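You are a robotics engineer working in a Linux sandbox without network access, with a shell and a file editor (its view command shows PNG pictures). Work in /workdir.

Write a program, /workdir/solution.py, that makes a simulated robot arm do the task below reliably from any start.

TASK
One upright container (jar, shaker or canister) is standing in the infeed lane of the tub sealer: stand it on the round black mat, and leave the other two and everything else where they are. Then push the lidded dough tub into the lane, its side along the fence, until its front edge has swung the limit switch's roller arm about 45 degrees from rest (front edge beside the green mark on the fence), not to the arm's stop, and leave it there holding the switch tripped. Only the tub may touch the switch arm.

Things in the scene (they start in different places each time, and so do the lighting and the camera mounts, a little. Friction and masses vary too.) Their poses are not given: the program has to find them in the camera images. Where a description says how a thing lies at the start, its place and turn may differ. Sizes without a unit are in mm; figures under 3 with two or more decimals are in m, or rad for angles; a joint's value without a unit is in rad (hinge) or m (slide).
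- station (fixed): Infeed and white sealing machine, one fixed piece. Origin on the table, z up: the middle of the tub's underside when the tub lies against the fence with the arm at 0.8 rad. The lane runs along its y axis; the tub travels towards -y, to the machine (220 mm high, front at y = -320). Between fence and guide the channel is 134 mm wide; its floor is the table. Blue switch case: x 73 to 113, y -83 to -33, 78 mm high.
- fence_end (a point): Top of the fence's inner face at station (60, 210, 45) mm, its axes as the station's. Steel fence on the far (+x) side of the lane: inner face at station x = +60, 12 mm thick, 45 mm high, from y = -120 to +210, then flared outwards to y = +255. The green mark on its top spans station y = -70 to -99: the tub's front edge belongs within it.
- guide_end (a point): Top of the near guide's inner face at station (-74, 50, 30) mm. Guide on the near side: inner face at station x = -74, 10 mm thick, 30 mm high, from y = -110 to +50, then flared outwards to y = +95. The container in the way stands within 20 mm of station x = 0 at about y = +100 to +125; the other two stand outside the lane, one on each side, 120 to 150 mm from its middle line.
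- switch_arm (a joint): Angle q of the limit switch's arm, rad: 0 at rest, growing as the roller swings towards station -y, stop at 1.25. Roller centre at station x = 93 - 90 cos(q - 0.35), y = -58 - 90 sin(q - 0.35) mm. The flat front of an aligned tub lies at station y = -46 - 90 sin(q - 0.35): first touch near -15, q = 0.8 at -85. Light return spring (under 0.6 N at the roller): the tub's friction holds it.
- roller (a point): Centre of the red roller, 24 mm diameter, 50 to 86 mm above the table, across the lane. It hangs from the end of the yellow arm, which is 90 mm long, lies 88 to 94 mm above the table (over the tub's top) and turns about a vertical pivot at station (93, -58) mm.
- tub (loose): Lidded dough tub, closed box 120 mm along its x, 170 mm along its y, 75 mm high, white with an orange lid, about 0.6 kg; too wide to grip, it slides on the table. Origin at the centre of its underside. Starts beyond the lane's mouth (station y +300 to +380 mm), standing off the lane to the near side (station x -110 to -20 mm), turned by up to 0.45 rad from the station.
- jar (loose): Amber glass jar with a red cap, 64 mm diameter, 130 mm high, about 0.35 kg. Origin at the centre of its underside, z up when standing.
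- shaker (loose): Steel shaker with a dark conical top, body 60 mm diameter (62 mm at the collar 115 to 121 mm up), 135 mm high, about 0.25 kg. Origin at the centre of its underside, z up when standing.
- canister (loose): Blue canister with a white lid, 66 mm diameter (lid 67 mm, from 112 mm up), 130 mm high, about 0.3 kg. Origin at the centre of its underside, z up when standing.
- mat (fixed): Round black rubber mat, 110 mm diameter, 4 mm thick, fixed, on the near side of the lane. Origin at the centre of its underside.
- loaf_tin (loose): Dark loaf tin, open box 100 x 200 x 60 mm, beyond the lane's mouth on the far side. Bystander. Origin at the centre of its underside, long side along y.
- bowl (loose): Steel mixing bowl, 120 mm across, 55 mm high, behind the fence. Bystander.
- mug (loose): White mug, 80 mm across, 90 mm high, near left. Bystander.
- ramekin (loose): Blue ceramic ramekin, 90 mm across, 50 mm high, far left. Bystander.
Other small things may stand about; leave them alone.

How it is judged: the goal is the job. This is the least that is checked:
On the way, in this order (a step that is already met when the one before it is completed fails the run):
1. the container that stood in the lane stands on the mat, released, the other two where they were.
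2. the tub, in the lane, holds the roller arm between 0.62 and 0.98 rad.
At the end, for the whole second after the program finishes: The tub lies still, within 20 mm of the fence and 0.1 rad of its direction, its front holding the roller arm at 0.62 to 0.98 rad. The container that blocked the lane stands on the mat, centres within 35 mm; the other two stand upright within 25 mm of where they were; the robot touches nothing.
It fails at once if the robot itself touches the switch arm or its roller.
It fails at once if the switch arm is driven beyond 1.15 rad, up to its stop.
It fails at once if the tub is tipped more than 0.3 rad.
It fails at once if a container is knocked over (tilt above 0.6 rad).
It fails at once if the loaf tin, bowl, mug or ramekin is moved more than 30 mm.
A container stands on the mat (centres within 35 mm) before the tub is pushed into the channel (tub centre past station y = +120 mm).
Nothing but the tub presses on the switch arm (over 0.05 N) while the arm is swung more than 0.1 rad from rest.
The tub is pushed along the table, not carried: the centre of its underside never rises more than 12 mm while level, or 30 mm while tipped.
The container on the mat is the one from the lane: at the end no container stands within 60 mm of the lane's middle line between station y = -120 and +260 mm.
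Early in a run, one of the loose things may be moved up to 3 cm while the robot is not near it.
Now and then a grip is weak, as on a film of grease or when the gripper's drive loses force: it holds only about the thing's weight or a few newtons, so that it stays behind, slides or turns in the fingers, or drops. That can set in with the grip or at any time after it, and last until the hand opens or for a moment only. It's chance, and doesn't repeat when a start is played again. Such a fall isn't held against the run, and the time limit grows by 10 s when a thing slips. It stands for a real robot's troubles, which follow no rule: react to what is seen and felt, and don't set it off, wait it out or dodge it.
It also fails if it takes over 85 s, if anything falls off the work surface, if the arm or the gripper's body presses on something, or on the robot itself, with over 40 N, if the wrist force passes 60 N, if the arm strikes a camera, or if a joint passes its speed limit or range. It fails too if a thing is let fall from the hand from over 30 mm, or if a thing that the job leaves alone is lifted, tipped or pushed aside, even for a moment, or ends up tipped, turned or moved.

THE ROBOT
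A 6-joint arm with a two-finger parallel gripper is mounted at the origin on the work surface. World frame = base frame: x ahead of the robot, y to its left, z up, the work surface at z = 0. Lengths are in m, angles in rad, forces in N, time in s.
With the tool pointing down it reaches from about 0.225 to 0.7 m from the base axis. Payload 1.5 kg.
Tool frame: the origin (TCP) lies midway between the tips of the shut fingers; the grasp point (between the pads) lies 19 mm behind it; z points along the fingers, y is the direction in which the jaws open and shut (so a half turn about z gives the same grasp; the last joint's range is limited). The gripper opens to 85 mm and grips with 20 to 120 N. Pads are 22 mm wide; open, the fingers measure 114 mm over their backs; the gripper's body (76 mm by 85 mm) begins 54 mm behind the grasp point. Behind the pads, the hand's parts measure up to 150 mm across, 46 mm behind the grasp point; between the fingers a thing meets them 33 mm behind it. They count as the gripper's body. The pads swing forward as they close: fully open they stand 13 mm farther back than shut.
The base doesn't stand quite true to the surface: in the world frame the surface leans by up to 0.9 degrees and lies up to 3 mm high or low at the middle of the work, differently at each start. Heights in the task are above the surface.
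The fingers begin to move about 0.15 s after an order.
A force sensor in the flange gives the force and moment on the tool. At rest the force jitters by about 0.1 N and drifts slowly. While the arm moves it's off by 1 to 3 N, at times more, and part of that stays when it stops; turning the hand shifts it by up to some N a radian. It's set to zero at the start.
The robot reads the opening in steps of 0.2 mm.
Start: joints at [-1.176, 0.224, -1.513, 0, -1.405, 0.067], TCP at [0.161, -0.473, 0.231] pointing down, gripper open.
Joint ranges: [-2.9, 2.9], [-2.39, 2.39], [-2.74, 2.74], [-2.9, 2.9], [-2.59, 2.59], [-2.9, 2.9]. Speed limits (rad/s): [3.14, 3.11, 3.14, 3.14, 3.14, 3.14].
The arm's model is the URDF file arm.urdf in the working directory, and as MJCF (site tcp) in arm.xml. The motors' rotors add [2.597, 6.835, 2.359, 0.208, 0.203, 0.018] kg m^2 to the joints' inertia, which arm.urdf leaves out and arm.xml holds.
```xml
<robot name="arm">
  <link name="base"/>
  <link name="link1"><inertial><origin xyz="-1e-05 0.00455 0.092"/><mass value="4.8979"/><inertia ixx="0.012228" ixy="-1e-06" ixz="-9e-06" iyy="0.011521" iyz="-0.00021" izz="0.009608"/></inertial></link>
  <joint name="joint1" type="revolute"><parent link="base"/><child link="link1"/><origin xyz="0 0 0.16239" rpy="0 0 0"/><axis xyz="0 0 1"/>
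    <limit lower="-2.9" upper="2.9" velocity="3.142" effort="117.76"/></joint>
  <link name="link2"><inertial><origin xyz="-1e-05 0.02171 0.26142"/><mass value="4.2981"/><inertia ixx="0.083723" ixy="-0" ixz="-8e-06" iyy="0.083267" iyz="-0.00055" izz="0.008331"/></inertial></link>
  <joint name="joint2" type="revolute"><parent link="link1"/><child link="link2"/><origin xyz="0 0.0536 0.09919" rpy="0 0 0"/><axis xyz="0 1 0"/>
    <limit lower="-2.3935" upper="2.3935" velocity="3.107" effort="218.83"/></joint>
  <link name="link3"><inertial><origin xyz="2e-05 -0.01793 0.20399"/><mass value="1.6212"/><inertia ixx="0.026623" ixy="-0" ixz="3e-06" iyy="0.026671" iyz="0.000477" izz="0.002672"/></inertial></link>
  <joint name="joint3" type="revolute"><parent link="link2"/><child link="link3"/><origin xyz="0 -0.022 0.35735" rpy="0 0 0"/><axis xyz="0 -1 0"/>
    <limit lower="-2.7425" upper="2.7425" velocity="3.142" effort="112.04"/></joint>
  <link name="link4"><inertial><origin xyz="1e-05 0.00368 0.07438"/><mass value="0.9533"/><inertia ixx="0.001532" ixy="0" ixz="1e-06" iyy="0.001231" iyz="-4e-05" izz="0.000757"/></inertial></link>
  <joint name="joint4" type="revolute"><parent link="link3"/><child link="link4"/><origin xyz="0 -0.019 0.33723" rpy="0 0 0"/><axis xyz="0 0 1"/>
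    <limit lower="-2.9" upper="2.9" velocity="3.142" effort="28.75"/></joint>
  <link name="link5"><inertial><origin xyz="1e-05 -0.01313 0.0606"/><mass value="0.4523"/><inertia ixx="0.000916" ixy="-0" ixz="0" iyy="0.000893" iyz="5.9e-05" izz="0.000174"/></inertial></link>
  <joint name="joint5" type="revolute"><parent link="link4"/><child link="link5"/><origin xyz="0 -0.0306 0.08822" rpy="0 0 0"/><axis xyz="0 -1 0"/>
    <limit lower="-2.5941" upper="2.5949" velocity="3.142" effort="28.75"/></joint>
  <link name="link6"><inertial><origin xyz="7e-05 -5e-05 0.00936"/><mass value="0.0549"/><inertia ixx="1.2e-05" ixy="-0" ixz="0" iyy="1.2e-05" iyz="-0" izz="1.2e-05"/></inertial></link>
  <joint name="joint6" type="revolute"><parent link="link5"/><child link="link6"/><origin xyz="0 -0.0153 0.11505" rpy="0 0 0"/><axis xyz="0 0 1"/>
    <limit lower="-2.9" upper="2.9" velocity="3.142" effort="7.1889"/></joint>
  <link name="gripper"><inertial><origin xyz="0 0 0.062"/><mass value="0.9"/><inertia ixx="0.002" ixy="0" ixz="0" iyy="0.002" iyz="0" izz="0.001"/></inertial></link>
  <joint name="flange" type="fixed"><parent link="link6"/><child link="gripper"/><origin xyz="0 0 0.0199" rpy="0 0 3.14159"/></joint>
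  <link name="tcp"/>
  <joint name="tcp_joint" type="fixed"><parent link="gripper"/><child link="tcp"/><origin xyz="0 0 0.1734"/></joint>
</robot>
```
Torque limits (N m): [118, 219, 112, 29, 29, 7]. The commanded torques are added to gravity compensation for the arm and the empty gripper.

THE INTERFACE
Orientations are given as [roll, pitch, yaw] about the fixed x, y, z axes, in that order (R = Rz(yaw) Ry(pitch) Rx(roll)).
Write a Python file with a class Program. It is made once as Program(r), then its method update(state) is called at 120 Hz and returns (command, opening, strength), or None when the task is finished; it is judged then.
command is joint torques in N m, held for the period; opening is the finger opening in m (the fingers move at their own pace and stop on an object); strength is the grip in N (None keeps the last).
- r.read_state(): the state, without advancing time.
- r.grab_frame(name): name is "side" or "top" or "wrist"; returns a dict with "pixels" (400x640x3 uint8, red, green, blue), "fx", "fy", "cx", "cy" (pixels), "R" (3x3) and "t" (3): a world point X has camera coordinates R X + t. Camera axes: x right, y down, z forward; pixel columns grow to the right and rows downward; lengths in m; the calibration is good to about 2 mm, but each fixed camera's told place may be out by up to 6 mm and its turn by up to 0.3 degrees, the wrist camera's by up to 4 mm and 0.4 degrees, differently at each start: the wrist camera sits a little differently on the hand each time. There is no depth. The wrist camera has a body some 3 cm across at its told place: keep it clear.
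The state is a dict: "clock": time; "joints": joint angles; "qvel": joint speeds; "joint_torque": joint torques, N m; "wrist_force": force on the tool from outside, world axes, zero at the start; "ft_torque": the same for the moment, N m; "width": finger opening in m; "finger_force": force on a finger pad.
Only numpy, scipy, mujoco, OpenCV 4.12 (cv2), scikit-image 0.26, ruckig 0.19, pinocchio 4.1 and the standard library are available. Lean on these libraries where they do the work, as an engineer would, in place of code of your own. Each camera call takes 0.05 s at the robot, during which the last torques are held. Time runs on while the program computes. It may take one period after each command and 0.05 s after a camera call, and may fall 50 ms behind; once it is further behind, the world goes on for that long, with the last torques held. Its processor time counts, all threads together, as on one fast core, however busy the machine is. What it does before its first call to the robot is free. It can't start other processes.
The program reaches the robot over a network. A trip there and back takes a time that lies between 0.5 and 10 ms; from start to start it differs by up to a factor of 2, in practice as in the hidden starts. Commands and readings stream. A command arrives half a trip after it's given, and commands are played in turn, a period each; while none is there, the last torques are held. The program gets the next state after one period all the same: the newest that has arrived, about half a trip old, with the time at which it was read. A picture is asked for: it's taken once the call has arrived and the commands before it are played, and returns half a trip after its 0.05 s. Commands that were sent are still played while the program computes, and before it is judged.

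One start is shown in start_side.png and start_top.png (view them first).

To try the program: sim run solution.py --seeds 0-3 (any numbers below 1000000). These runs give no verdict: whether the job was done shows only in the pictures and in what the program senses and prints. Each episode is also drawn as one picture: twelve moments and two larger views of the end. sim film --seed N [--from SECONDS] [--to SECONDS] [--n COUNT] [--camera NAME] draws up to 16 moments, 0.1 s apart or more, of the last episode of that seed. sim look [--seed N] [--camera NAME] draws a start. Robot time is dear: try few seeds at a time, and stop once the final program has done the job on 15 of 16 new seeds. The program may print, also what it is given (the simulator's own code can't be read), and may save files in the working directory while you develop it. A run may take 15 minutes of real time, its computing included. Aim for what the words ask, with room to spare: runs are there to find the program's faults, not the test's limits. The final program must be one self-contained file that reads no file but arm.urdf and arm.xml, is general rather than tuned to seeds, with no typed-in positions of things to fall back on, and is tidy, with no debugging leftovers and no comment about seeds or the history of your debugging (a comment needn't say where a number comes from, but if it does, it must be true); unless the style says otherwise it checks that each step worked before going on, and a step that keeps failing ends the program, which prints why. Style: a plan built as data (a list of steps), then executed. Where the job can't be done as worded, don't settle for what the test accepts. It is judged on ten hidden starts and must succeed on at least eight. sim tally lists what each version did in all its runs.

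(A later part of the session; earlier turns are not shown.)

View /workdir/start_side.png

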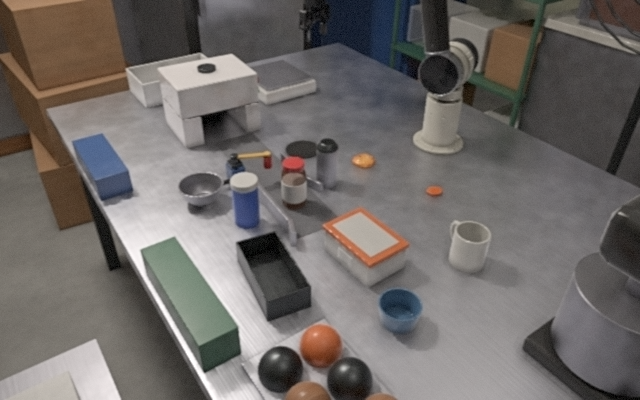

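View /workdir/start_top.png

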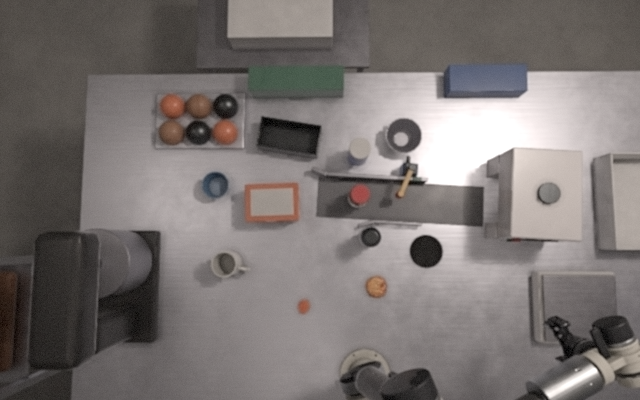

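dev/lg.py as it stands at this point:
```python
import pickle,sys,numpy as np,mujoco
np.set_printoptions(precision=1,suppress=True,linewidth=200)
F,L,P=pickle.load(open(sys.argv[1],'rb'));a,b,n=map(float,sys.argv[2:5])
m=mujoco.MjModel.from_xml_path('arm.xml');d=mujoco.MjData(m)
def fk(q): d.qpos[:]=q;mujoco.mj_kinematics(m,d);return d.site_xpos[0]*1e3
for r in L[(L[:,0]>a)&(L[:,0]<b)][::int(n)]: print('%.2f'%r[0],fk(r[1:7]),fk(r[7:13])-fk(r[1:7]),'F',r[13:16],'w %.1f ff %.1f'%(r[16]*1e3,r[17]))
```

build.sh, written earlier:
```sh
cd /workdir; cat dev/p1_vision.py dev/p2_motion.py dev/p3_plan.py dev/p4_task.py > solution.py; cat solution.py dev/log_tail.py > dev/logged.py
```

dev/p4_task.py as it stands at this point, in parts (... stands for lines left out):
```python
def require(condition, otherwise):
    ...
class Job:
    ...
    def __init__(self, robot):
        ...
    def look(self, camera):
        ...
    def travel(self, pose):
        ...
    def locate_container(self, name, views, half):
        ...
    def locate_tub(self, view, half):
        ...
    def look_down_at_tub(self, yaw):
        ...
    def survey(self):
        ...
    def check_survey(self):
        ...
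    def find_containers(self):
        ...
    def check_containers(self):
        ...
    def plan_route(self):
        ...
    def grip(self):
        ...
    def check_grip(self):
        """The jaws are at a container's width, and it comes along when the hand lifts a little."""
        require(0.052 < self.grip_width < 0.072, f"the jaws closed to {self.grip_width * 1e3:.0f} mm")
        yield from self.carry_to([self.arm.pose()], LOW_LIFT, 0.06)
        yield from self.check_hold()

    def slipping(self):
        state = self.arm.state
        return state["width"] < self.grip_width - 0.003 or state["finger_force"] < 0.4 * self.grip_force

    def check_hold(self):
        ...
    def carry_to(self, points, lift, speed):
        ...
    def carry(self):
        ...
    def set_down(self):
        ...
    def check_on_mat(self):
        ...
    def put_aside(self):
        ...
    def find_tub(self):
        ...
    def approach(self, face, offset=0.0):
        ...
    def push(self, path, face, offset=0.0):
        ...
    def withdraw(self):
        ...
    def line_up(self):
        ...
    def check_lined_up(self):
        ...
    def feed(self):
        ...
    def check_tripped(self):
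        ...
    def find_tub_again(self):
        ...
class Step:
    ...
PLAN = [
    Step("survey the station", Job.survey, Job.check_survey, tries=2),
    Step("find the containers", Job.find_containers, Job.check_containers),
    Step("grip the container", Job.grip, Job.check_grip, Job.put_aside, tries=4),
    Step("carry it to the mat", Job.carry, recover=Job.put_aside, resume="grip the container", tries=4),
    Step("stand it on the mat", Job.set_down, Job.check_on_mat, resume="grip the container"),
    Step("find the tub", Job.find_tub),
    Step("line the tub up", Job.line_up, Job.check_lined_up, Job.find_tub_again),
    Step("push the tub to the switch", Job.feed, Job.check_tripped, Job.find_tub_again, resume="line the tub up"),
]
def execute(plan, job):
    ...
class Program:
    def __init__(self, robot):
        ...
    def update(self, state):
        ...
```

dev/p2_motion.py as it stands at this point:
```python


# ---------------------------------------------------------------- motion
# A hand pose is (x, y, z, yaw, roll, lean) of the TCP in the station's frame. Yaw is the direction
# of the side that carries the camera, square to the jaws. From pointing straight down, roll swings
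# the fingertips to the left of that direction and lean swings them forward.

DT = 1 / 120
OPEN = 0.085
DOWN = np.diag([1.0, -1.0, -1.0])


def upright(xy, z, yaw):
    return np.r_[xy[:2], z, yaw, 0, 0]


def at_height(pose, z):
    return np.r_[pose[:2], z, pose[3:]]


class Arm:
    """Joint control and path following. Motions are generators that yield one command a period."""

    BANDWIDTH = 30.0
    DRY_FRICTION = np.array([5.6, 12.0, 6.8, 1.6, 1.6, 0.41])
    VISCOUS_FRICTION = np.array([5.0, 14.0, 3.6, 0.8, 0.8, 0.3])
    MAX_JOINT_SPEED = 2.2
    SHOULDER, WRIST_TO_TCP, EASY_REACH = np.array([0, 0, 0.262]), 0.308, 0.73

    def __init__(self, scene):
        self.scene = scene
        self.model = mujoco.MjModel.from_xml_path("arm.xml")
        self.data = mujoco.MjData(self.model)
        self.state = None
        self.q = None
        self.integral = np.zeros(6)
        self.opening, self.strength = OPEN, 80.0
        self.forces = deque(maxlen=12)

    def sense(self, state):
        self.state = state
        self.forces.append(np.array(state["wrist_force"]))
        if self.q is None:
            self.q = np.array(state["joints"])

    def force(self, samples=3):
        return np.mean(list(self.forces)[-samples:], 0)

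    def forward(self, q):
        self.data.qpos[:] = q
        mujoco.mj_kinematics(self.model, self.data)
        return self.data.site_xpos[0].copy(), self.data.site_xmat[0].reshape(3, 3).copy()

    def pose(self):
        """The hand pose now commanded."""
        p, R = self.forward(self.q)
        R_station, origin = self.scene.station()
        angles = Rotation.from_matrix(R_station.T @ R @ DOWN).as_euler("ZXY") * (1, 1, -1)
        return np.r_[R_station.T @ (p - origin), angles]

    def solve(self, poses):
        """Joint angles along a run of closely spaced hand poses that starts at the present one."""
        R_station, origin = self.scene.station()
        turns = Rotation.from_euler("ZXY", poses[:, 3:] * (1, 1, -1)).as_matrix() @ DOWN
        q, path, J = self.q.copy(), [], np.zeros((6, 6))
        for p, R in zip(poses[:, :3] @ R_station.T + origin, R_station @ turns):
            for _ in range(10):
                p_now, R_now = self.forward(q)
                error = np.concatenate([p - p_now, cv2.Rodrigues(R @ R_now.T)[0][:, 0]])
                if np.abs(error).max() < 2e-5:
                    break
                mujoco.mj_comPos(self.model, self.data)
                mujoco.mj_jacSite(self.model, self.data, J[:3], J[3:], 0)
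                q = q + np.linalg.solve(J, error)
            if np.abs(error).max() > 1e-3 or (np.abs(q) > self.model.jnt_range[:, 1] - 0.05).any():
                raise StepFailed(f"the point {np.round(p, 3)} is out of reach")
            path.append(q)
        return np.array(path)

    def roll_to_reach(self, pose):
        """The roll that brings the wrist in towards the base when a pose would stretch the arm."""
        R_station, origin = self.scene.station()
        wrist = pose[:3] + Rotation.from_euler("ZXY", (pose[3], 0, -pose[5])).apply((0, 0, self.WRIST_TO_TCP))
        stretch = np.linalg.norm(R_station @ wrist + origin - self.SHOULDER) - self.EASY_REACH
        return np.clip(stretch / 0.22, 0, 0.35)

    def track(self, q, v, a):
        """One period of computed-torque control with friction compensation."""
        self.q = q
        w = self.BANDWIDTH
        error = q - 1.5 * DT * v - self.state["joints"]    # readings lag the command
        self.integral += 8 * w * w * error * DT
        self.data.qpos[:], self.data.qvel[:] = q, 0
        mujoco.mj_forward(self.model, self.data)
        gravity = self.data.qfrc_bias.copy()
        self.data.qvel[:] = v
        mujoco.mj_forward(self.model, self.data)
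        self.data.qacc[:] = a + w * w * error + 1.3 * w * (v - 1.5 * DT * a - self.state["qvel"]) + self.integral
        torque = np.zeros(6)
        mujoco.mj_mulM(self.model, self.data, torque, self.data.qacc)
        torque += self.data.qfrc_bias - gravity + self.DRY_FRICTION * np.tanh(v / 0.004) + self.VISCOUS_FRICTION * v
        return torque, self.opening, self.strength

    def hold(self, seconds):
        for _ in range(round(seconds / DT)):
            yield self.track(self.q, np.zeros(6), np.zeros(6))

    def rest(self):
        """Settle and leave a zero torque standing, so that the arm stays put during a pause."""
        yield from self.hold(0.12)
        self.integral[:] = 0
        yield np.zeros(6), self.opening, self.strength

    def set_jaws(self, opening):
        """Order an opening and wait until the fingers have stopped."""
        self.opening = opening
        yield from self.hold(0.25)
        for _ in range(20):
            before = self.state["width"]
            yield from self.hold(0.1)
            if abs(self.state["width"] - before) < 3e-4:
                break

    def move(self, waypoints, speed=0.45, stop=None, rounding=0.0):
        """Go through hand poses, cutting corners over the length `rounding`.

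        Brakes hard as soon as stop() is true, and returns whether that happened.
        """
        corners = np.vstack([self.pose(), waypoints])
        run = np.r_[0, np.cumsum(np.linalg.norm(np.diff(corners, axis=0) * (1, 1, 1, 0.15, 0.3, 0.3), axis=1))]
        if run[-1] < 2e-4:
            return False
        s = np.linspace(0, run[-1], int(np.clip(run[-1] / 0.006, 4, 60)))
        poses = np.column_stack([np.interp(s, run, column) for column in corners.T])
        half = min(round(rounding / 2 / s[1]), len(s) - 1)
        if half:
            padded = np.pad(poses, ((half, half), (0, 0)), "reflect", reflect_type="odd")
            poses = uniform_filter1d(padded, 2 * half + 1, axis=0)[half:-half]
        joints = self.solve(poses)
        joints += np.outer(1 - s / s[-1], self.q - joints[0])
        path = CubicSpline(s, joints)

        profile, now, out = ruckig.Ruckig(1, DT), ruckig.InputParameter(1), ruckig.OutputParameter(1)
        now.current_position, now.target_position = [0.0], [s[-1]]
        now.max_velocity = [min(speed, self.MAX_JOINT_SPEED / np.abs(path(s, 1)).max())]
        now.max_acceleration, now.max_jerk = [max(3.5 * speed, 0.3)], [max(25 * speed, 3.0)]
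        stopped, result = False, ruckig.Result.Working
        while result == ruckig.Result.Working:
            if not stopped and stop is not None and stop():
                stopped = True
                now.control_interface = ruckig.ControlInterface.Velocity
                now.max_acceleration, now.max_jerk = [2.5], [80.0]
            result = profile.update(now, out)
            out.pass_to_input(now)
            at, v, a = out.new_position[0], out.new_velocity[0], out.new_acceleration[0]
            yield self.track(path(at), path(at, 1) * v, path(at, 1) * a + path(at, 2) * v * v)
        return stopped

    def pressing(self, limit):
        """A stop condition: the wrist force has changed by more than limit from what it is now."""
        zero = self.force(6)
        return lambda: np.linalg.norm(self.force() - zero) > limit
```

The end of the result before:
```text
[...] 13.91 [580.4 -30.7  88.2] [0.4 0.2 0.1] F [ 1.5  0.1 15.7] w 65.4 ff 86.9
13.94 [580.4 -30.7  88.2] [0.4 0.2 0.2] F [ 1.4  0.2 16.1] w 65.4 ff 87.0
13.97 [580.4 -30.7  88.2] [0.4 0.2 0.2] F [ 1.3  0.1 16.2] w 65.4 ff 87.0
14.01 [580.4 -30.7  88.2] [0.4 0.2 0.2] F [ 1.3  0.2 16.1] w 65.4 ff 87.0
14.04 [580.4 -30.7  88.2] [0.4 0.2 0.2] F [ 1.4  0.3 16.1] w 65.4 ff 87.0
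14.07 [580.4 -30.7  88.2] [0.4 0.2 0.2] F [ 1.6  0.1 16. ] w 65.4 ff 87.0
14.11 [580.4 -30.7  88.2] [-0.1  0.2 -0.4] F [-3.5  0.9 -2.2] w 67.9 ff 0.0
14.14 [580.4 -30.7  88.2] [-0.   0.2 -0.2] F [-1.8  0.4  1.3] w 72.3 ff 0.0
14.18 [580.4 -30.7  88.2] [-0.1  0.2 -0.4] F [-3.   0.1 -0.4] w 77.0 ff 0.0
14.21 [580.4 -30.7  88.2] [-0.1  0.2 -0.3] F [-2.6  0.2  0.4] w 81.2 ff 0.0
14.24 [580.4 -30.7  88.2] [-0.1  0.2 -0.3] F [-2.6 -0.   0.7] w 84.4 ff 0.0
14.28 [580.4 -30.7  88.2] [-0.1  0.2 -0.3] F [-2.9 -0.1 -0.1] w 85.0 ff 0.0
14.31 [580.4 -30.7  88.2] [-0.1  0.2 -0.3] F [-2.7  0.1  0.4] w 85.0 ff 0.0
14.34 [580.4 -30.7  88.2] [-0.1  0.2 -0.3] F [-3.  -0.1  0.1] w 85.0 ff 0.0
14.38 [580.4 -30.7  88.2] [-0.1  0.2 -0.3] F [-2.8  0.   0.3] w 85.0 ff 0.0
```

```bash
cd /workdir; python - <<'E'
exec(open('dev/ed.py').read())
sub('dev/p4_task.py',
("        yield from self.carry_to([self.arm.pose()], LOW_LIFT, 0.06)\n","        yield from self.arm.move([at_height(self.arm.pose(), self.grip_height + LOW_LIFT)], 0.06)\n"),
("< 0.4 * self.grip_force","< 0.6 * self.grip_force"),
)
sub('dev/p2_motion.py',("OPEN, 80.0","OPEN, 55.0"))
E
sh dev/build.sh; sim run dev/logged.py --seeds 0
```

```text
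seed 0: ran (36.6 s, 0.33 s of it while the program computed)
  peaks (forces smoothed over 0.04 s; joint_speed as a share of its limit): {'wrist_N': 15.27, 'joint_speed': 0.68}
  printed:
    4.8 s: done: survey the station
    LOC jar 0.97844887 34 [0.1427 0.1066 0.    ]
    LOC shaker 0.99977857 40 [-0.1279  0.0505  0.    ]
    LOC canister 0.60390526 62 [0.0011 0.1228 0.    ]
    5.6 s: done: find the containers
    LOC canister 0.5572679 57 [0.0014 0.1228 0.    ]
    HOLD 4.0032080214849397e-19 0.3423762 [-2.7439 -0.2233 -3.0342] 0.06585200000000001 61.62270784378052
    9.9 s: done: grip the container
    HOLD 0.001 0.3467256 [-2.4608  0.0537 -3.1083] 0.06585200000000001 61.62640571594238
    13.3 s: done: carry it to the mat
    DOWN 0.004617016941195179 [-3.9059  1.713   9.4389]
    LOC canister 0.5029317 47 [-0.1765 -0.106   0.    ]
    OFF 0.0010793172172087965
    16.5 s: done: stand it on the mat
    18.4 s: done: find the tub
    LINED [-0.0372  0.3725  0.2064] [0.1828]
    18.4 s: done: line the tub up
    FEED [-0.0212  0.3104  0.1073] [-0.0218  0.3118  0.1122]
    FEED [-0.0134  0.2494  0.0596] [-0.0143  0.251   0.0604]
    FEED [-0.0069  0.1882  0.0171] [-0.0078  0.1897  0.0184]
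    FEED [-0.004   0.1265  0.    ] [-0.0047  0.1275  0.    ]
    FEED [0.002  0.0637 0.    ] [-0.0001  0.0648  0.0008]
    switch arm at 0.79 rad; tub 0.2 mm off the fence, turned 0.003 rad, front edge at y = -84 mm
    35.1 s: done: push the tub to the switch
    /workdir/data/run_1838343.pkl
seed 0 drawn, picture: /workdir/pics/film_16_0.png
1 run
```

View /workdir/pics/film_16_0.png

```bash
cd /workdir; cat > dev/fv.py <<'E'
exec(open('dev/vt.py').read());exec(open('solution.py').read())
F,L,P=pickle.load(open(sys.argv[1],'rb'));I=[];sc=Scene()
a,b=(int(sys.argv[2]),int(sys.argv[3])) if len(sys.argv)>2 else (4,99)
for i,f in list(enumerate(F))[a:b]:
    sc.pose=F[i+1]['pose'] if i+1<len(F) else P
    im=draw(sc,View(f['name'],f),[n for n in MODELS if n in sc.pose]);cv2.putText(im,'%d %.1f'%(i,f['clock']),(5,25),0,.8,(255,255,0),2);I.append(cv2.resize(im,None,fx=.75,fy=.75,interpolation=cv2.INTER_AREA))
sheet(I,4)
E
python dev/fv.py data/run_1838343.pkl; python dev/lg.py data/run_1838343.pkl 9 35 18
```

View /workdir/pics/v.png

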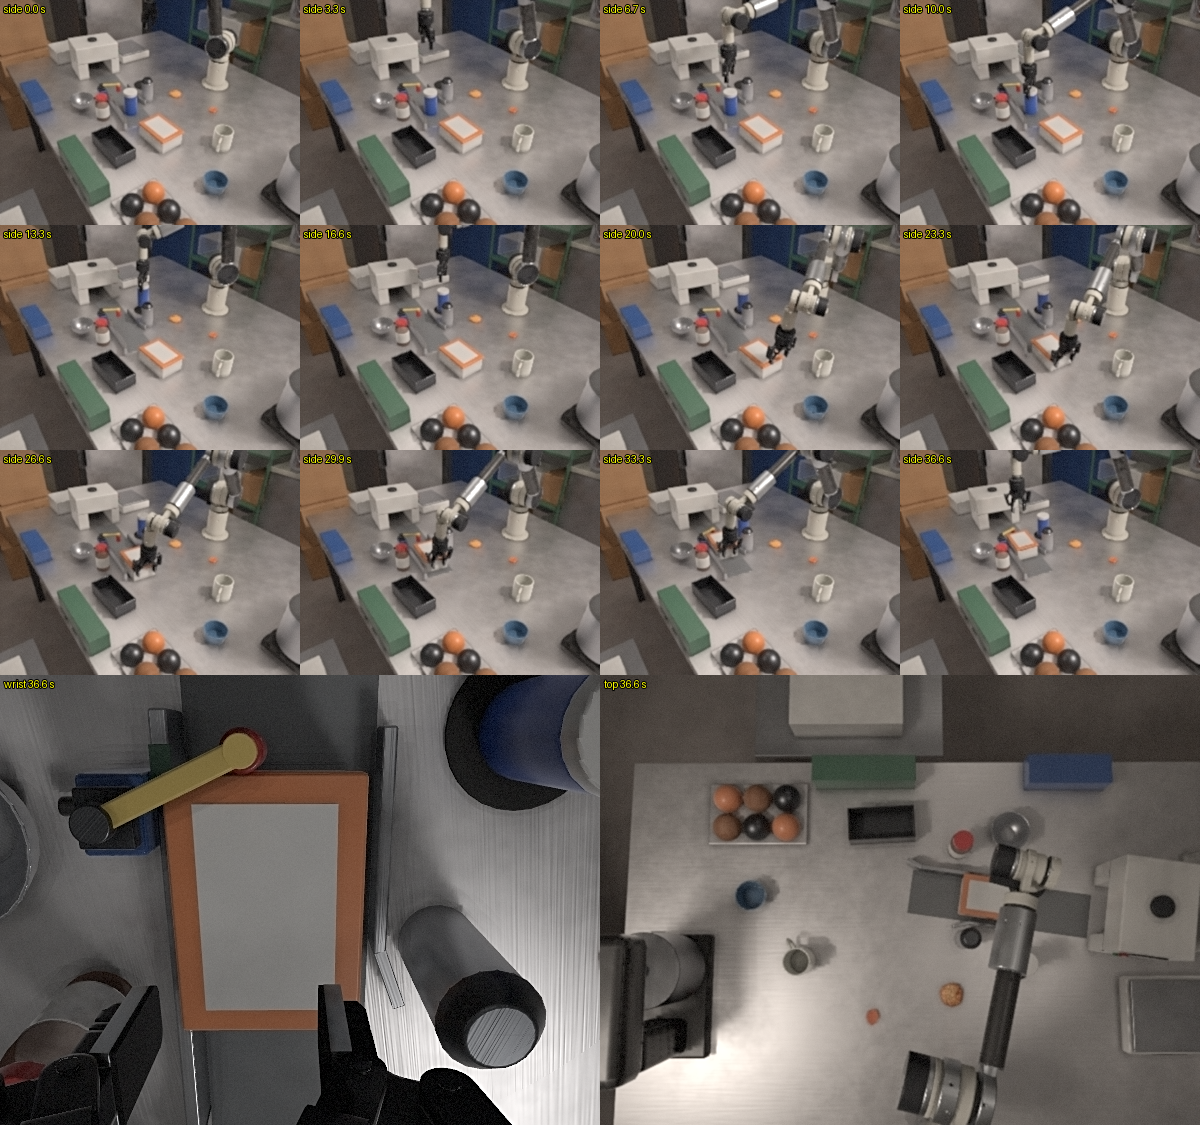

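```text
9.01 [580.6 -30.5  87.8] [0.  0.1 0.1] F [-2.7  0.2  0.2] w 79.4 ff 0.0
9.16 [580.6 -30.5  87.8] [0.4 0.1 0.4] F [ 1.   1.5 15.8] w 65.9 ff 61.3
9.31 [580.6 -30.5  87.9] [0.3 0.1 0.3] F [ 0.7  1.  15.3] w 65.9 ff 61.3
9.46 [580.6 -30.6  91.5] [-0.9  0.2 -1.9] F [-3.1 -0.1 -3.4] w 65.9 ff 61.6
9.61 [580.6 -30.6  96.9] [-0.1  0.2 -0.4] F [-2.1 -0.3 -2.1] w 65.9 ff 61.6
9.76 [580.6 -30.6  97.8] [-0.1  0.3 -0.2] F [-2.7 -0.3 -2.9] w 65.9 ff 61.6
9.96 [580.6 -30.7  97.8] [-0.   0.3 -0.2] F [-2.6 -0.3 -2.9] w 65.9 ff 61.6
10.11 [578.5 -33.9  97.8] [ 0.1  0.7 -0.1] F [-2.4  0.6 -2.7] w 65.9 ff 61.6
10.26 [571.7 -44.7  97.6] [ 0.8  1.3 -0. ] F [-3.4  0.7 -3.5] w 65.9 ff 61.6
10.41 [562.1 -59.7  97.5] [ 0.8  1.4 -0. ] F [-3.4  0.6 -2.6] w 65.9 ff 61.6
10.56 [552.5 -74.9  97.3] [ 0.8  1.4 -0. ] F [-2.2  0.3 -2.7] w 65.9 ff 61.6
10.71 [543.3 -89.4  97.2] [0.7 1.2 0. ] F [-2.7 -0.7 -2.2] w 65.9 ff 61.6
10.86 [537.9 -98.   97.1] [ 0.2  0.5 -0. ] F [-3.1 -0.5 -2.9] w 65.9 ff 61.6
11.01 [536.9 -99.6  97.1] [-0.   0.1 -0. ] F [-2.4  0.6 -3.2] w 65.9 ff 61.6
11.16 [536.9 -99.6  98.5] [ 0.2  0.1 -0.5] F [-3.1  0.5 -3.8] w 65.9 ff 61.6
11.31 [536.9 -99.7 107.4] [ 0.1  0.3 -1. ] F [-2.8 -0.4 -3.3] w 65.9 ff 61.6
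11.46 [536.9 -99.8 119.6] [ 0.1  0.4 -0.9] F [-2.1 -0.3 -3.3] w 65.9 ff 61.6
11.61 [536.9 -99.8 125.7] [ 0.1  0.5 -0.1] F [-3.  -0.  -2.6] w 65.9 ff 61.6
11.76 [536.9 -99.8 126.1] [-0.1 -0.2 -0.1] F [-2.7 -0.1 -2.9] w 65.9 ff 61.6
11.96 [ 536.6 -100.2  126.1] [ 0.1  0.  -0.1] F [-1.6  0.6 -3.1] w 65.9 ff 61.6
12.11 [ 531.6 -108.2  126. ] [ 0.7  1.1 -0. ] F [-1.7  0.9 -2.8] w 65.9 ff 61.6
12.26 [ 517.7 -130.   125.8] [1.5 2.1 0. ] F [-2.5  2.  -3. ] w 65.9 ff 61.6
12.41 [ 496.9 -154.6  125.6] [2.2 1.4 0. ] F [-2.6  0.4 -3.3] w 65.9 ff 61.6
12.56 [ 469.  -172.2  125.4] [2.2 1.3 0. ] F [-2.6  1.6 -3. ] w 65.9 ff 61.6
12.71 [ 441.  -189.5  125.2] [2.3 1.3 0. ] F [-2.8 -0.7 -2.5] w 65.9 ff 61.6
12.86 [ 412.9 -206.8  125. ] [2.3 1.3 0. ] F [-3.   0.  -3.3] w 65.9 ff 61.6
13.01 [ 387.  -222.8  124.8] [1.7 1.  0. ] F [-2.9 -1.4 -2.9] w 65.9 ff 61.6
13.16 [ 373.3 -231.2  124.7] [0.4 0.3 0. ] F [-3.  -0.3 -2.6] w 65.9 ff 61.6
13.31 [ 371.4 -232.4  124.7] [-0.1 -0.   0. ] F [-2.5 -0.  -3.1] w 65.9 ff 61.6
13.46 [ 371.4 -232.4  124.6] [-0.1 -0.   0.1] F [-2.8  0.1 -3.2] w 65.9 ff 61.6
13.61 [ 371.4 -232.4  121.2] [0.3 0.2 0.4] F [-2.5  0.3 -2.8] w 65.9 ff 61.6
13.76 [ 371.4 -232.3  116. ] [0.1 0.3 0.4] F [-2.5  0.1 -2.8] w 65.9 ff 61.6
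13.91 [ 371.4 -232.3  110.7] [0.1 0.2 0.4] F [-2.9 -0.1 -2.4] w 65.9 ff 61.6
14.06 [ 371.4 -232.2  105.5] [0.1 0.2 0.4] F [-2.8  0.7 -2.4] w 65.9 ff 61.6
14.21 [ 371.4 -232.2  100.2] [0.  0.1 0.4] F [-2.5  0.1 -2.5] w 65.9 ff 61.6
14.36 [ 371.4 -232.1   96. ] [-0.   0.1  0.1] F [-2.9 -0.4 -3.2] w 65.9 ff 61.6
14.51 [ 371.4 -232.1   95.6] [0.2 0.2 0.2] F [-2.7  0.1 -2.5] w 65.9 ff 61.6
14.66 [ 371.4 -232.1   94. ] [ 0.1  0.3 -0. ] F [-2.9  0.  -3. ] w 65.9 ff 61.6
14.81 [ 371.4 -232.1   92.2] [0.1 0.2 0.1] F [-2.4  0.3 -2.4] w 65.9 ff 61.6
14.96 [ 371.4 -232.1   90.4] [0.2 0.2 0.3] F [-3.7  0.9  7.2] w 65.9 ff 62.0
15.11 [ 371.4 -232.1   90.3] [0.2 0.1 0.3] F [-3.4  1.8  8. ] w 65.9 ff 62.3
15.26 [ 371.4 -232.1   90.3] [0.1 0.2 0.2] F [-2.9  0.  -0. ] w 81.6 ff 0.0
15.41 [ 371.4 -232.1   90.3] [0.1 0.2 0.2] F [-2.6 -0.2  0.4] w 85.0 ff 0.0
15.56 [ 371.4 -232.1   92.3] [-0.1 -0.3 -1.3] F [-2.7 -0.6 -0.8] w 85.0 ff 0.0
15.71 [ 371.4 -232.2  106.8] [-0.1 -0.3 -2. ] F [-1.9  0.1  0.1] w 85.0 ff 0.0
15.86 [ 371.4 -232.5  134.4] [-0.  -0.1 -2.5] F [-2.1  0.6 -0.8] w 85.0 ff 0.0
16.01 [ 371.4 -232.8  163.4] [-0.2 -0.3 -2.1] F [-3.2  0.2  1.2] w 85.0 ff 0.0
16.16 [ 371.3 -232.9  181.7] [-0.1 -0.2 -0.8] F [-2.6  0.1  0.4] w 85.0 ff 0.0
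16.31 [ 371.3 -233.   185.7] [-0.1 -0.2  0. ] F [-2.8 -0.3  0.1] w 85.0 ff 0.0
16.46 [ 371.3 -233.   185.7] [-0.1 -0.2 -0. ] F [-2.8 -0.   0. ] w 85.0 ff 0.0
16.72 [ 371.4 -232.9  185.7] [-0.1 -0.2 -0. ] F [-2.8  0.3  0.2] w 85.0 ff 0.0
16.87 [ 375.4 -224.1  186.1] [-1.  -2.3  0. ] F [-2.9 -1.9  0.1] w 85.0 ff 0.0
17.02 [ 392.7 -186.4  187.7] [-2.1 -4.3 -0.2] F [-4.1 -1.2  0.6] w 85.0 ff 0.0
17.17 [ 419.4 -128.1  190.2] [-2.4 -4.8 -0.3] F [-3.9  0.3  1.4] w 85.0 ff 0.0
17.32 [447.  -68.1 192.8] [-2.3 -4.8 -0.2] F [-4.8 -0.5 -0.2] w 85.0 ff 0.0
17.47 [474.5  -8.1 195.3] [-2.3 -4.8 -0.2] F [-3.9 -0.9 -1. ] w 85.0 ff 0.0
17.62 [502.   51.9 197.9] [-2.4 -4.7 -0.3] F [-4.5  0.4 -0.4] w 85.0 ff 0.0
17.77 [529.5 111.9 200.5] [-2.4 -4.6 -0.3] F [-6.6 -1.7 -1. ] w 85.0 ff 0.0
17.92 [556.4 170.6 203. ] [-2.1 -4.6 -0.2] F [-5.3  0.3 -0.1] w 85.0 ff 0.0
18.07 [574.5 210.  204.7] [-0.9 -2.  -0.1] F [-6.2  0.   0.3] w 85.0 ff 0.0
18.22 [579.2 220.2 205.1] [0. 0. 0.] F [-6.8 -2.5 -0. ] w 85.0 ff 0.0
18.37 [579.2 220.2 205.1] [0.1 0.  0. ] F [-6.8 -2.9  0. ] w 85.0 ff 0.0
18.65 [579.1 222.2 203.8] [ 0.  -0.8  0.3] F [-6.6 -2.6 -0.3] w 85.0 ff 0.0
18.80 [578.2 236.4 194.3] [ 0.1 -1.8  1.3] F [-5.8 -0.7  1. ] w 74.9 ff 0.0
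18.95 [576.8 258.3 179.6] [ 0.1 -1.8  1.2] F [-3.8  0.4 -0.6] w 74.9 ff 0.0
19.10 [575.4 280.4 164.8] [ 0.2 -1.8  1.2] F [-2.9 -0.4 -0. ] w 74.9 ff 0.0
19.25 [574.  302.5 150. ] [ 0.1 -1.8  1.2] F [-2.7 -0.2 -0.3] w 74.9 ff 0.0
19.40 [572.5 324.5 135.2] [ 0.1 -1.8  1.2] F [ 1.  -0.9 -2.2] w 74.9 ff 0.0
19.55 [572.2 330.7 108.3] [-0.2 -0.   2. ] F [ 1.8 -1.3 -2.7] w 74.9 ff 0.0
19.70 [572.2 330.8 101.2] [-0.1  0.2 -0. ] F [ 1.4 -0.6 -1.2] w 74.9 ff 0.0
19.85 [572.2 330.8 101.1] [-0.1  0.2  0. ] F [ 1.4 -0.6 -0.5] w 74.9 ff 0.0
20.00 [572.2 330.8  98. ] [-0.2  0.1  0.3] F [ 1.8 -0.4 -0.6] w 74.9 ff 0.0
20.15 [572.2 330.9  88.5] [ 0.1 -0.1  1. ] F [ 1.9 -1.4  0. ] w 74.9 ff 0.0
20.30 [572.2 331.   76.5] [ 0.2 -0.3  1. ] F [ 1.7 -0.2 -0.3] w 74.9 ff 0.0
20.45 [572.2 331.1  64.5] [ 0.2 -0.3  1. ] F [ 1.3 -0.2 -0.8] w 74.9 ff 0.0
20.60 [572.2 331.3  52.5] [-0.1  0.1  1. ] F [ 2.3 -0.7 -0.7] w 74.9 ff 0.0
20.75 [572.2 331.4  41.1] [ 0.1 -0.1  0.8] F [ 1.  -0.8 -1.2] w 74.9 ff 0.0
20.90 [572.2 331.4  34.9] [ 0.  -0.1  0.2] F [ 1.6 -0.6 -1.3] w 74.9 ff 0.0
21.05 [572.2 331.4  34.2] [ 0.1 -0.   0.2] F [ 1.5 -0.5 -0.6] w 74.9 ff 0.0
21.20 [572.4 328.7  34.1] [-0.5  1.2 -0.2] F [ 1.5 -0.  -0.2] w 74.9 ff 0.0
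21.35 [572.7 322.9  34.1] [0.2 0.1 0.1] F [ 1.6 -0.8 -0.5] w 74.9 ff 0.0
21.50 [572.8 321.4  34.1] [ 0.1 -0.2  0. ] F [ 1.4  0.1 -1.2] w 74.9 ff 0.0
21.65 [573.  319.8  34. ] [0.1 0.  0.1] F [ 1.6  0.6 -0.8] w 74.9 ff 0.0
21.80 [574.6 312.5  34. ] [0.1 1.1 0.1] F [ 1.4  1.6 -0.4] w 74.9 ff 0.8
21.95 [577.5 302.8  33.9] [-0.3  1.   0. ] F [1.5 1.5 0.1] w 74.9 ff 0.8
22.10 [580.3 292.9  33.8] [-0.3  0.9 -0. ] F [1.5 0.6 0.9] w 74.9 ff 0.8
22.25 [582.8 283.   33.7] [-0.3  0.9 -0. ] F [1.  0.8 0.6] w 74.9 ff 0.8
22.40 [585.2 273.   33.6] [-0.3  1.  -0. ] F [1.4 1.6 0.6] w 74.9 ff 0.9
22.55 [587.4 263.   33.5] [-0.3  1.  -0. ] F [ 1.7  0.7 -0.1] w 74.9 ff 0.8
22.70 [588.9 255.5  33.5] [-0.2  0.6 -0.1] F [2.1 0.9 0.8] w 74.9 ff 0.8
22.85 [589.2 253.8  33.4] [-0.2  0.3 -0.1] F [2.4 1.  0.4] w 74.9 ff 0.5
23.05 [589.2 253.8  33.4] [-0.2  0.3 -0.1] F [2.2 0.8 0.8] w 74.9 ff 0.6
23.20 [589.  255.8  33.5] [ 0.1 -0.1 -0. ] F [ 1.3 -0.6 -0.7] w 74.9 ff 0.0
23.35 [588.6 259.1  33.5] [-0.2  0.  -0. ] F [ 2.3 -0.6 -0.8] w 74.9 ff 0.0
23.50 [588.6 259.   33.5] [-0.1  0.3 -0. ] F [ 2.4 -0.7 -0.8] w 74.9 ff 0.0
23.65 [588.6 254.5  33.5] [0.3 0.  0.1] F [ 1.7 -0.9 -0.9] w 74.9 ff 0.0
23.80 [589.3 244.8  33.4] [0.4 0.6 0.2] F [ 2.8  1.2 -0.8] w 74.9 ff 0.7
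23.95 [590.  234.4  33.3] [0.2 0.6 0.1] F [ 3.1  0.6 -0.3] w 74.9 ff 0.8
24.10 [590.7 224.   33.2] [0.1 0.8 0.1] F [2.3 1.5 0.8] w 74.9 ff 0.9
24.25 [591.4 213.6  33.1] [-0.1  0.9  0. ] F [3.  1.4 1.5] w 74.9 ff 0.9
24.40 [592.  203.2  33. ] [-0.2  1.1 -0.1] F [2.2 1.1 1.1] w 74.9 ff 0.9
24.55 [592.5 194.6  32.9] [-0.3  0.8 -0.1] F [2.8 0.6 1. ] w 74.9 ff 0.8
24.70 [592.6 192.1  32.9] [-0.3  0.4 -0.2] F [2.3 0.7 0.7] w 74.9 ff 0.8
24.85 [592.6 192.1  32.9] [-0.3  0.5 -0.2] F [2.3 0.6 0.6] w 74.9 ff 0.7
25.06 [592.5 193.4  32.9] [-0.1  0.1 -0.1] F [ 2.5 -1.2 -0.8] w 74.9 ff 0.0
25.21 [592.3 197.2  32.9] [-0.2  0.  -0.1] F [ 2.5 -1.1 -0.5] w 74.9 ff 0.0
25.36 [592.2 197.7  32.9] [-0.2  0.2 -0. ] F [ 2.5 -1.2 -0.9] w 74.9 ff 0.0
25.51 [592.1 194.6  32.9] [ 0.3 -0.5  0.2] F [ 2.7 -1.3 -0.6] w 74.9 ff 0.0
25.66 [592.4 185.6  32.8] [0.6 0.3 0.2] F [ 2.1  1.2 -0.9] w 74.9 ff 0.8
25.81 [592.9 175.1  32.7] [0.4 0.3 0.2] F [ 2.4  0.4 -0.1] w 74.9 ff 0.8
25.96 [593.3 164.7  32.6] [0.2 0.5 0.2] F [2.6 0.3 0.8] w 74.9 ff 0.8
26.11 [593.7 154.3  32.5] [0.1 0.7 0.1] F [3.2 0.4 1.5] w 74.9 ff 0.9
26.26 [594.  143.8  32.4] [-0.   0.9  0. ] F [2.7 0.7 0.9] w 74.9 ff 0.9
26.41 [594.1 134.2  32.3] [-0.1  0.8 -0.1] F [ 3.  -0.1  0.9] w 74.9 ff 0.8
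26.56 [594.2 130.3  32.3] [-0.2  0.3 -0.1] F [2.9 0.8 0.9] w 74.9 ff 0.8
26.71 [594.2 130.2  32.3] [-0.2  0.4 -0.1] F [2.9 0.1 0.1] w 74.9 ff 0.6
26.91 [594.1 130.8  32.3] [-0.3  0.  -0.1] F [ 2.4 -1.  -1.6] w 74.9 ff 0.0
27.06 [594.  134.6  32.3] [ 0.1 -0.  -0. ] F [ 2.9 -1.3 -1. ] w 74.9 ff 0.0
27.21 [593.9 135.8  32.3] [-0.1  0.1 -0. ] F [ 2.5 -1.3 -0.8] w 74.9 ff 0.0
27.36 [593.9 135.8  32.3] [-0.1  0.1 -0. ] F [ 2.8 -1.3 -1.1] w 74.5 ff 0.0
27.51 [593.9 135.8  32.3] [-0.1  0.1 -0. ] F [ 3.1 -1.  -0.8] w 53.5 ff 0.0
27.66 [593.9 135.8  32.3] [-0.1  0.1 -0. ] F [ 2.9 -1.2 -0.8] w 50.1 ff 0.0
27.81 [593.7 133.6  32.3] [ 0.2 -0.4  0.1] F [ 3.1 -0.6 -0.4] w 50.1 ff 0.0
27.96 [593.2 125.3  32.2] [0.6 0.2 0.2] F [ 2.9  0.2 -1.7] w 50.1 ff 0.7
28.11 [592.9 114.9  32.2] [0.4 0.2 0.2] F [ 2.7  0.2 -1.4] w 50.1 ff 0.6
28.26 [592.4 104.4  32.1] [0.3 0.5 0.2] F [ 2.   0.6 -0.7] w 50.1 ff 0.7
28.41 [591.8  93.9  32. ] [0.1 0.8 0.1] F [2.5 0.2 1. ] w 50.1 ff 0.9
28.56 [591.1  83.4  31.9] [-0.   1.1 -0. ] F [2.6 0.4 0.8] w 50.1 ff 0.9
28.71 [590.3  73.5  31.8] [-0.1  1.2 -0.1] F [3.1 0.7 1.1] w 50.1 ff 0.8
28.86 [589.7  68.7  31.7] [-0.3  0.8 -0.2] F [2.8 0.5 1. ] w 50.1 ff 0.8
29.01 [589.7  68.4  31.7] [-0.3  0.7 -0.2] F [3.2 0.3 0.5] w 50.1 ff 0.7
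29.21 [589.7  68.8  31.7] [-0.4  0.5 -0.3] F [ 3.  -1.6 -0.6] w 50.1 ff 0.0
29.36 [589.7  72.3  31.7] [ 0.2  0.4 -0.1] F [ 2.7 -1.4 -0.5] w 50.1 ff 0.0
29.51 [589.7  73.5  31.8] [ 0.1 -0.1  0.1] F [ 2.4 -1.1 -0.9] w 50.1 ff 0.0
29.66 [589.4  71.6  31.7] [ 0.2 -0.5  0.1] F [ 3.  -1.  -1.3] w 50.1 ff 0.0
29.81 [588.9  63.6  31.7] [0.4 0.1 0.3] F [ 2.7  1.5 -0.7] w 50.1 ff 0.8
29.96 [588.6  53.1  31.6] [0.3 0.3 0.2] F [ 3.1  0.9 -0.4] w 50.1 ff 0.7
30.11 [588.2  42.6  31.5] [0.2 0.6 0.2] F [2.3 0.4 1.2] w 50.1 ff 0.9
30.26 [587.9  32.1  31.4] [0.  0.9 0. ] F [3.  1.3 0.8] w 50.1 ff 0.9
30.41 [587.5  21.6  31.3] [-0.3  1.2 -0.1] F [2.3 0.9 0.9] w 50.1 ff 1.0
30.56 [587.1  11.4  31.2] [-0.5  1.3 -0.3] F [ 1.   0.1 -0.5] w 50.1 ff 0.8
30.71 [586.6   5.9  31.1] [-0.2  0.9 -0.3] F [ 1.   0.8 -1. ] w 50.1 ff 0.8
30.86 [586.5   5.5  31.1] [-0.2  0.8 -0.3] F [ 1.6  0.5 -0.7] w 50.1 ff 0.6
31.07 [586.4   5.7  31.1] [-0.2  0.6 -0.3] F [ 1.7 -0.2 -0.5] w 50.1 ff 0.5
31.22 [585.5   9.   31.2] [-0.3  0.3 -0.2] F [ 3.1 -1.3 -0.7] w 50.1 ff 0.0
31.37 [585.   10.8  31.2] [-0.  -0.1  0. ] F [ 2.6 -1.3 -0.7] w 50.1 ff 0.0
31.52 [584.8   9.7  31.2] [ 0.2 -0.3  0.2] F [ 2.5 -0.8 -0.4] w 50.1 ff 0.0
31.67 [583.1   2.9  31.1] [0.8 0.1 0.3] F [ 3.7  1.5 -0.4] w 50.1 ff 1.1
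31.82 [581.9  -7.4  31. ] [0.2 0.2 0.2] F [3.5 1.1 0.8] w 50.1 ff 0.9
31.97 [581.4 -17.9  30.9] [-0.1  0.5  0.2] F [1.6 1.4 1.5] w 50.1 ff 1.2
32.12 [580.2 -28.3  30.8] [-0.2  0.7  0. ] F [1.  1.9 1.3] w 50.1 ff 1.2
32.27 [579.1 -38.8  30.7] [-0.2  0.9 -0.1] F [ 0.7  1.6 -0.1] w 50.1 ff 1.3
32.42 [578.2 -49.2  30.6] [-0.1  1.2 -0.2] F [ 0.6  1.2 -0.4] w 50.1 ff 1.1
32.57 [577.4 -56.3  30.5] [-0.   0.8 -0.1] F [ 1.   0.9 -0.4] w 50.1 ff 1.0
32.72 [577.2 -57.6  30.5] [-0.   0.5 -0.2] F [ 1.2  0.9 -0.3] w 50.1 ff 1.0
32.87 [577.5 -55.7  30.5] [-0.2 -0.2 -0.2] F [ 2.7 -1.8 -1. ] w 50.1 ff 0.0
33.02 [578.3 -49.8  30.6] [ 0.7 -0.1 -0. ] F [ 2.6 -1.3 -1. ] w 50.1 ff 0.0
33.17 [578.7 -47.7  30.6] [ 0.1  0.2 -0. ] F [ 3.1 -1.2 -0.7] w 50.1 ff 0.0
33.32 [578.7 -47.7  33.1] [-0.3  0.1 -0.9] F [ 3.2 -1.3 -1.4] w 50.1 ff 0.0
33.47 [578.6 -47.9  51.2] [ 0.1 -0.4 -2.2] F [ 2.3 -0.8 -1.3] w 50.1 ff 0.0
33.62 [578.6 -48.2  85.7] [ 0.1 -0.2 -3. ] F [ 3.6 -0.1 -1.6] w 50.1 ff 0.0
33.77 [578.6 -48.6 123.2] [-0.  -0.  -3.1] F [ 4.4 -2.  -1.1] w 50.1 ff 0.0
33.92 [578.6 -48.9 159.5] [ 0.   0.  -2.7] F [ 3.4 -1.3  0.8] w 50.1 ff 0.0
34.07 [578.5 -49.1 182.5] [ 0.   0.1 -1. ] F [ 2.7 -1.4 -0.5] w 50.1 ff 0.0
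34.22 [578.5 -49.2 187.6] [0. 0. 0.] F [ 2.6 -1.2 -0.8] w 50.1 ff 0.0
34.37 [578.  -52.5 188.5] [ 0.2  0.6 -0.2] F [ 3.1 -0.4 -0.6] w 50.1 ff 0.0
34.52 [573.5 -80.  196. ] [ 0.5  3.6 -1. ] F [ 3.8  1.5 -0.3] w 50.1 ff 0.0
34.67 [ 565.7 -127.8  209.1] [ 0.6  4.  -1.1] F [ 2.7 -1.1  1.3] w 50.1 ff 0.0
34.82 [ 559.7 -164.3  219.1] [ 0.3  1.8 -0.4] F [ 2.6 -1.5  0.7] w 50.1 ff 0.0
34.97 [ 558.3 -172.8  221.4] [ 0. -0.  0.] F [ 2.8 -1.3 -0.3] w 50.1 ff 0.0
```

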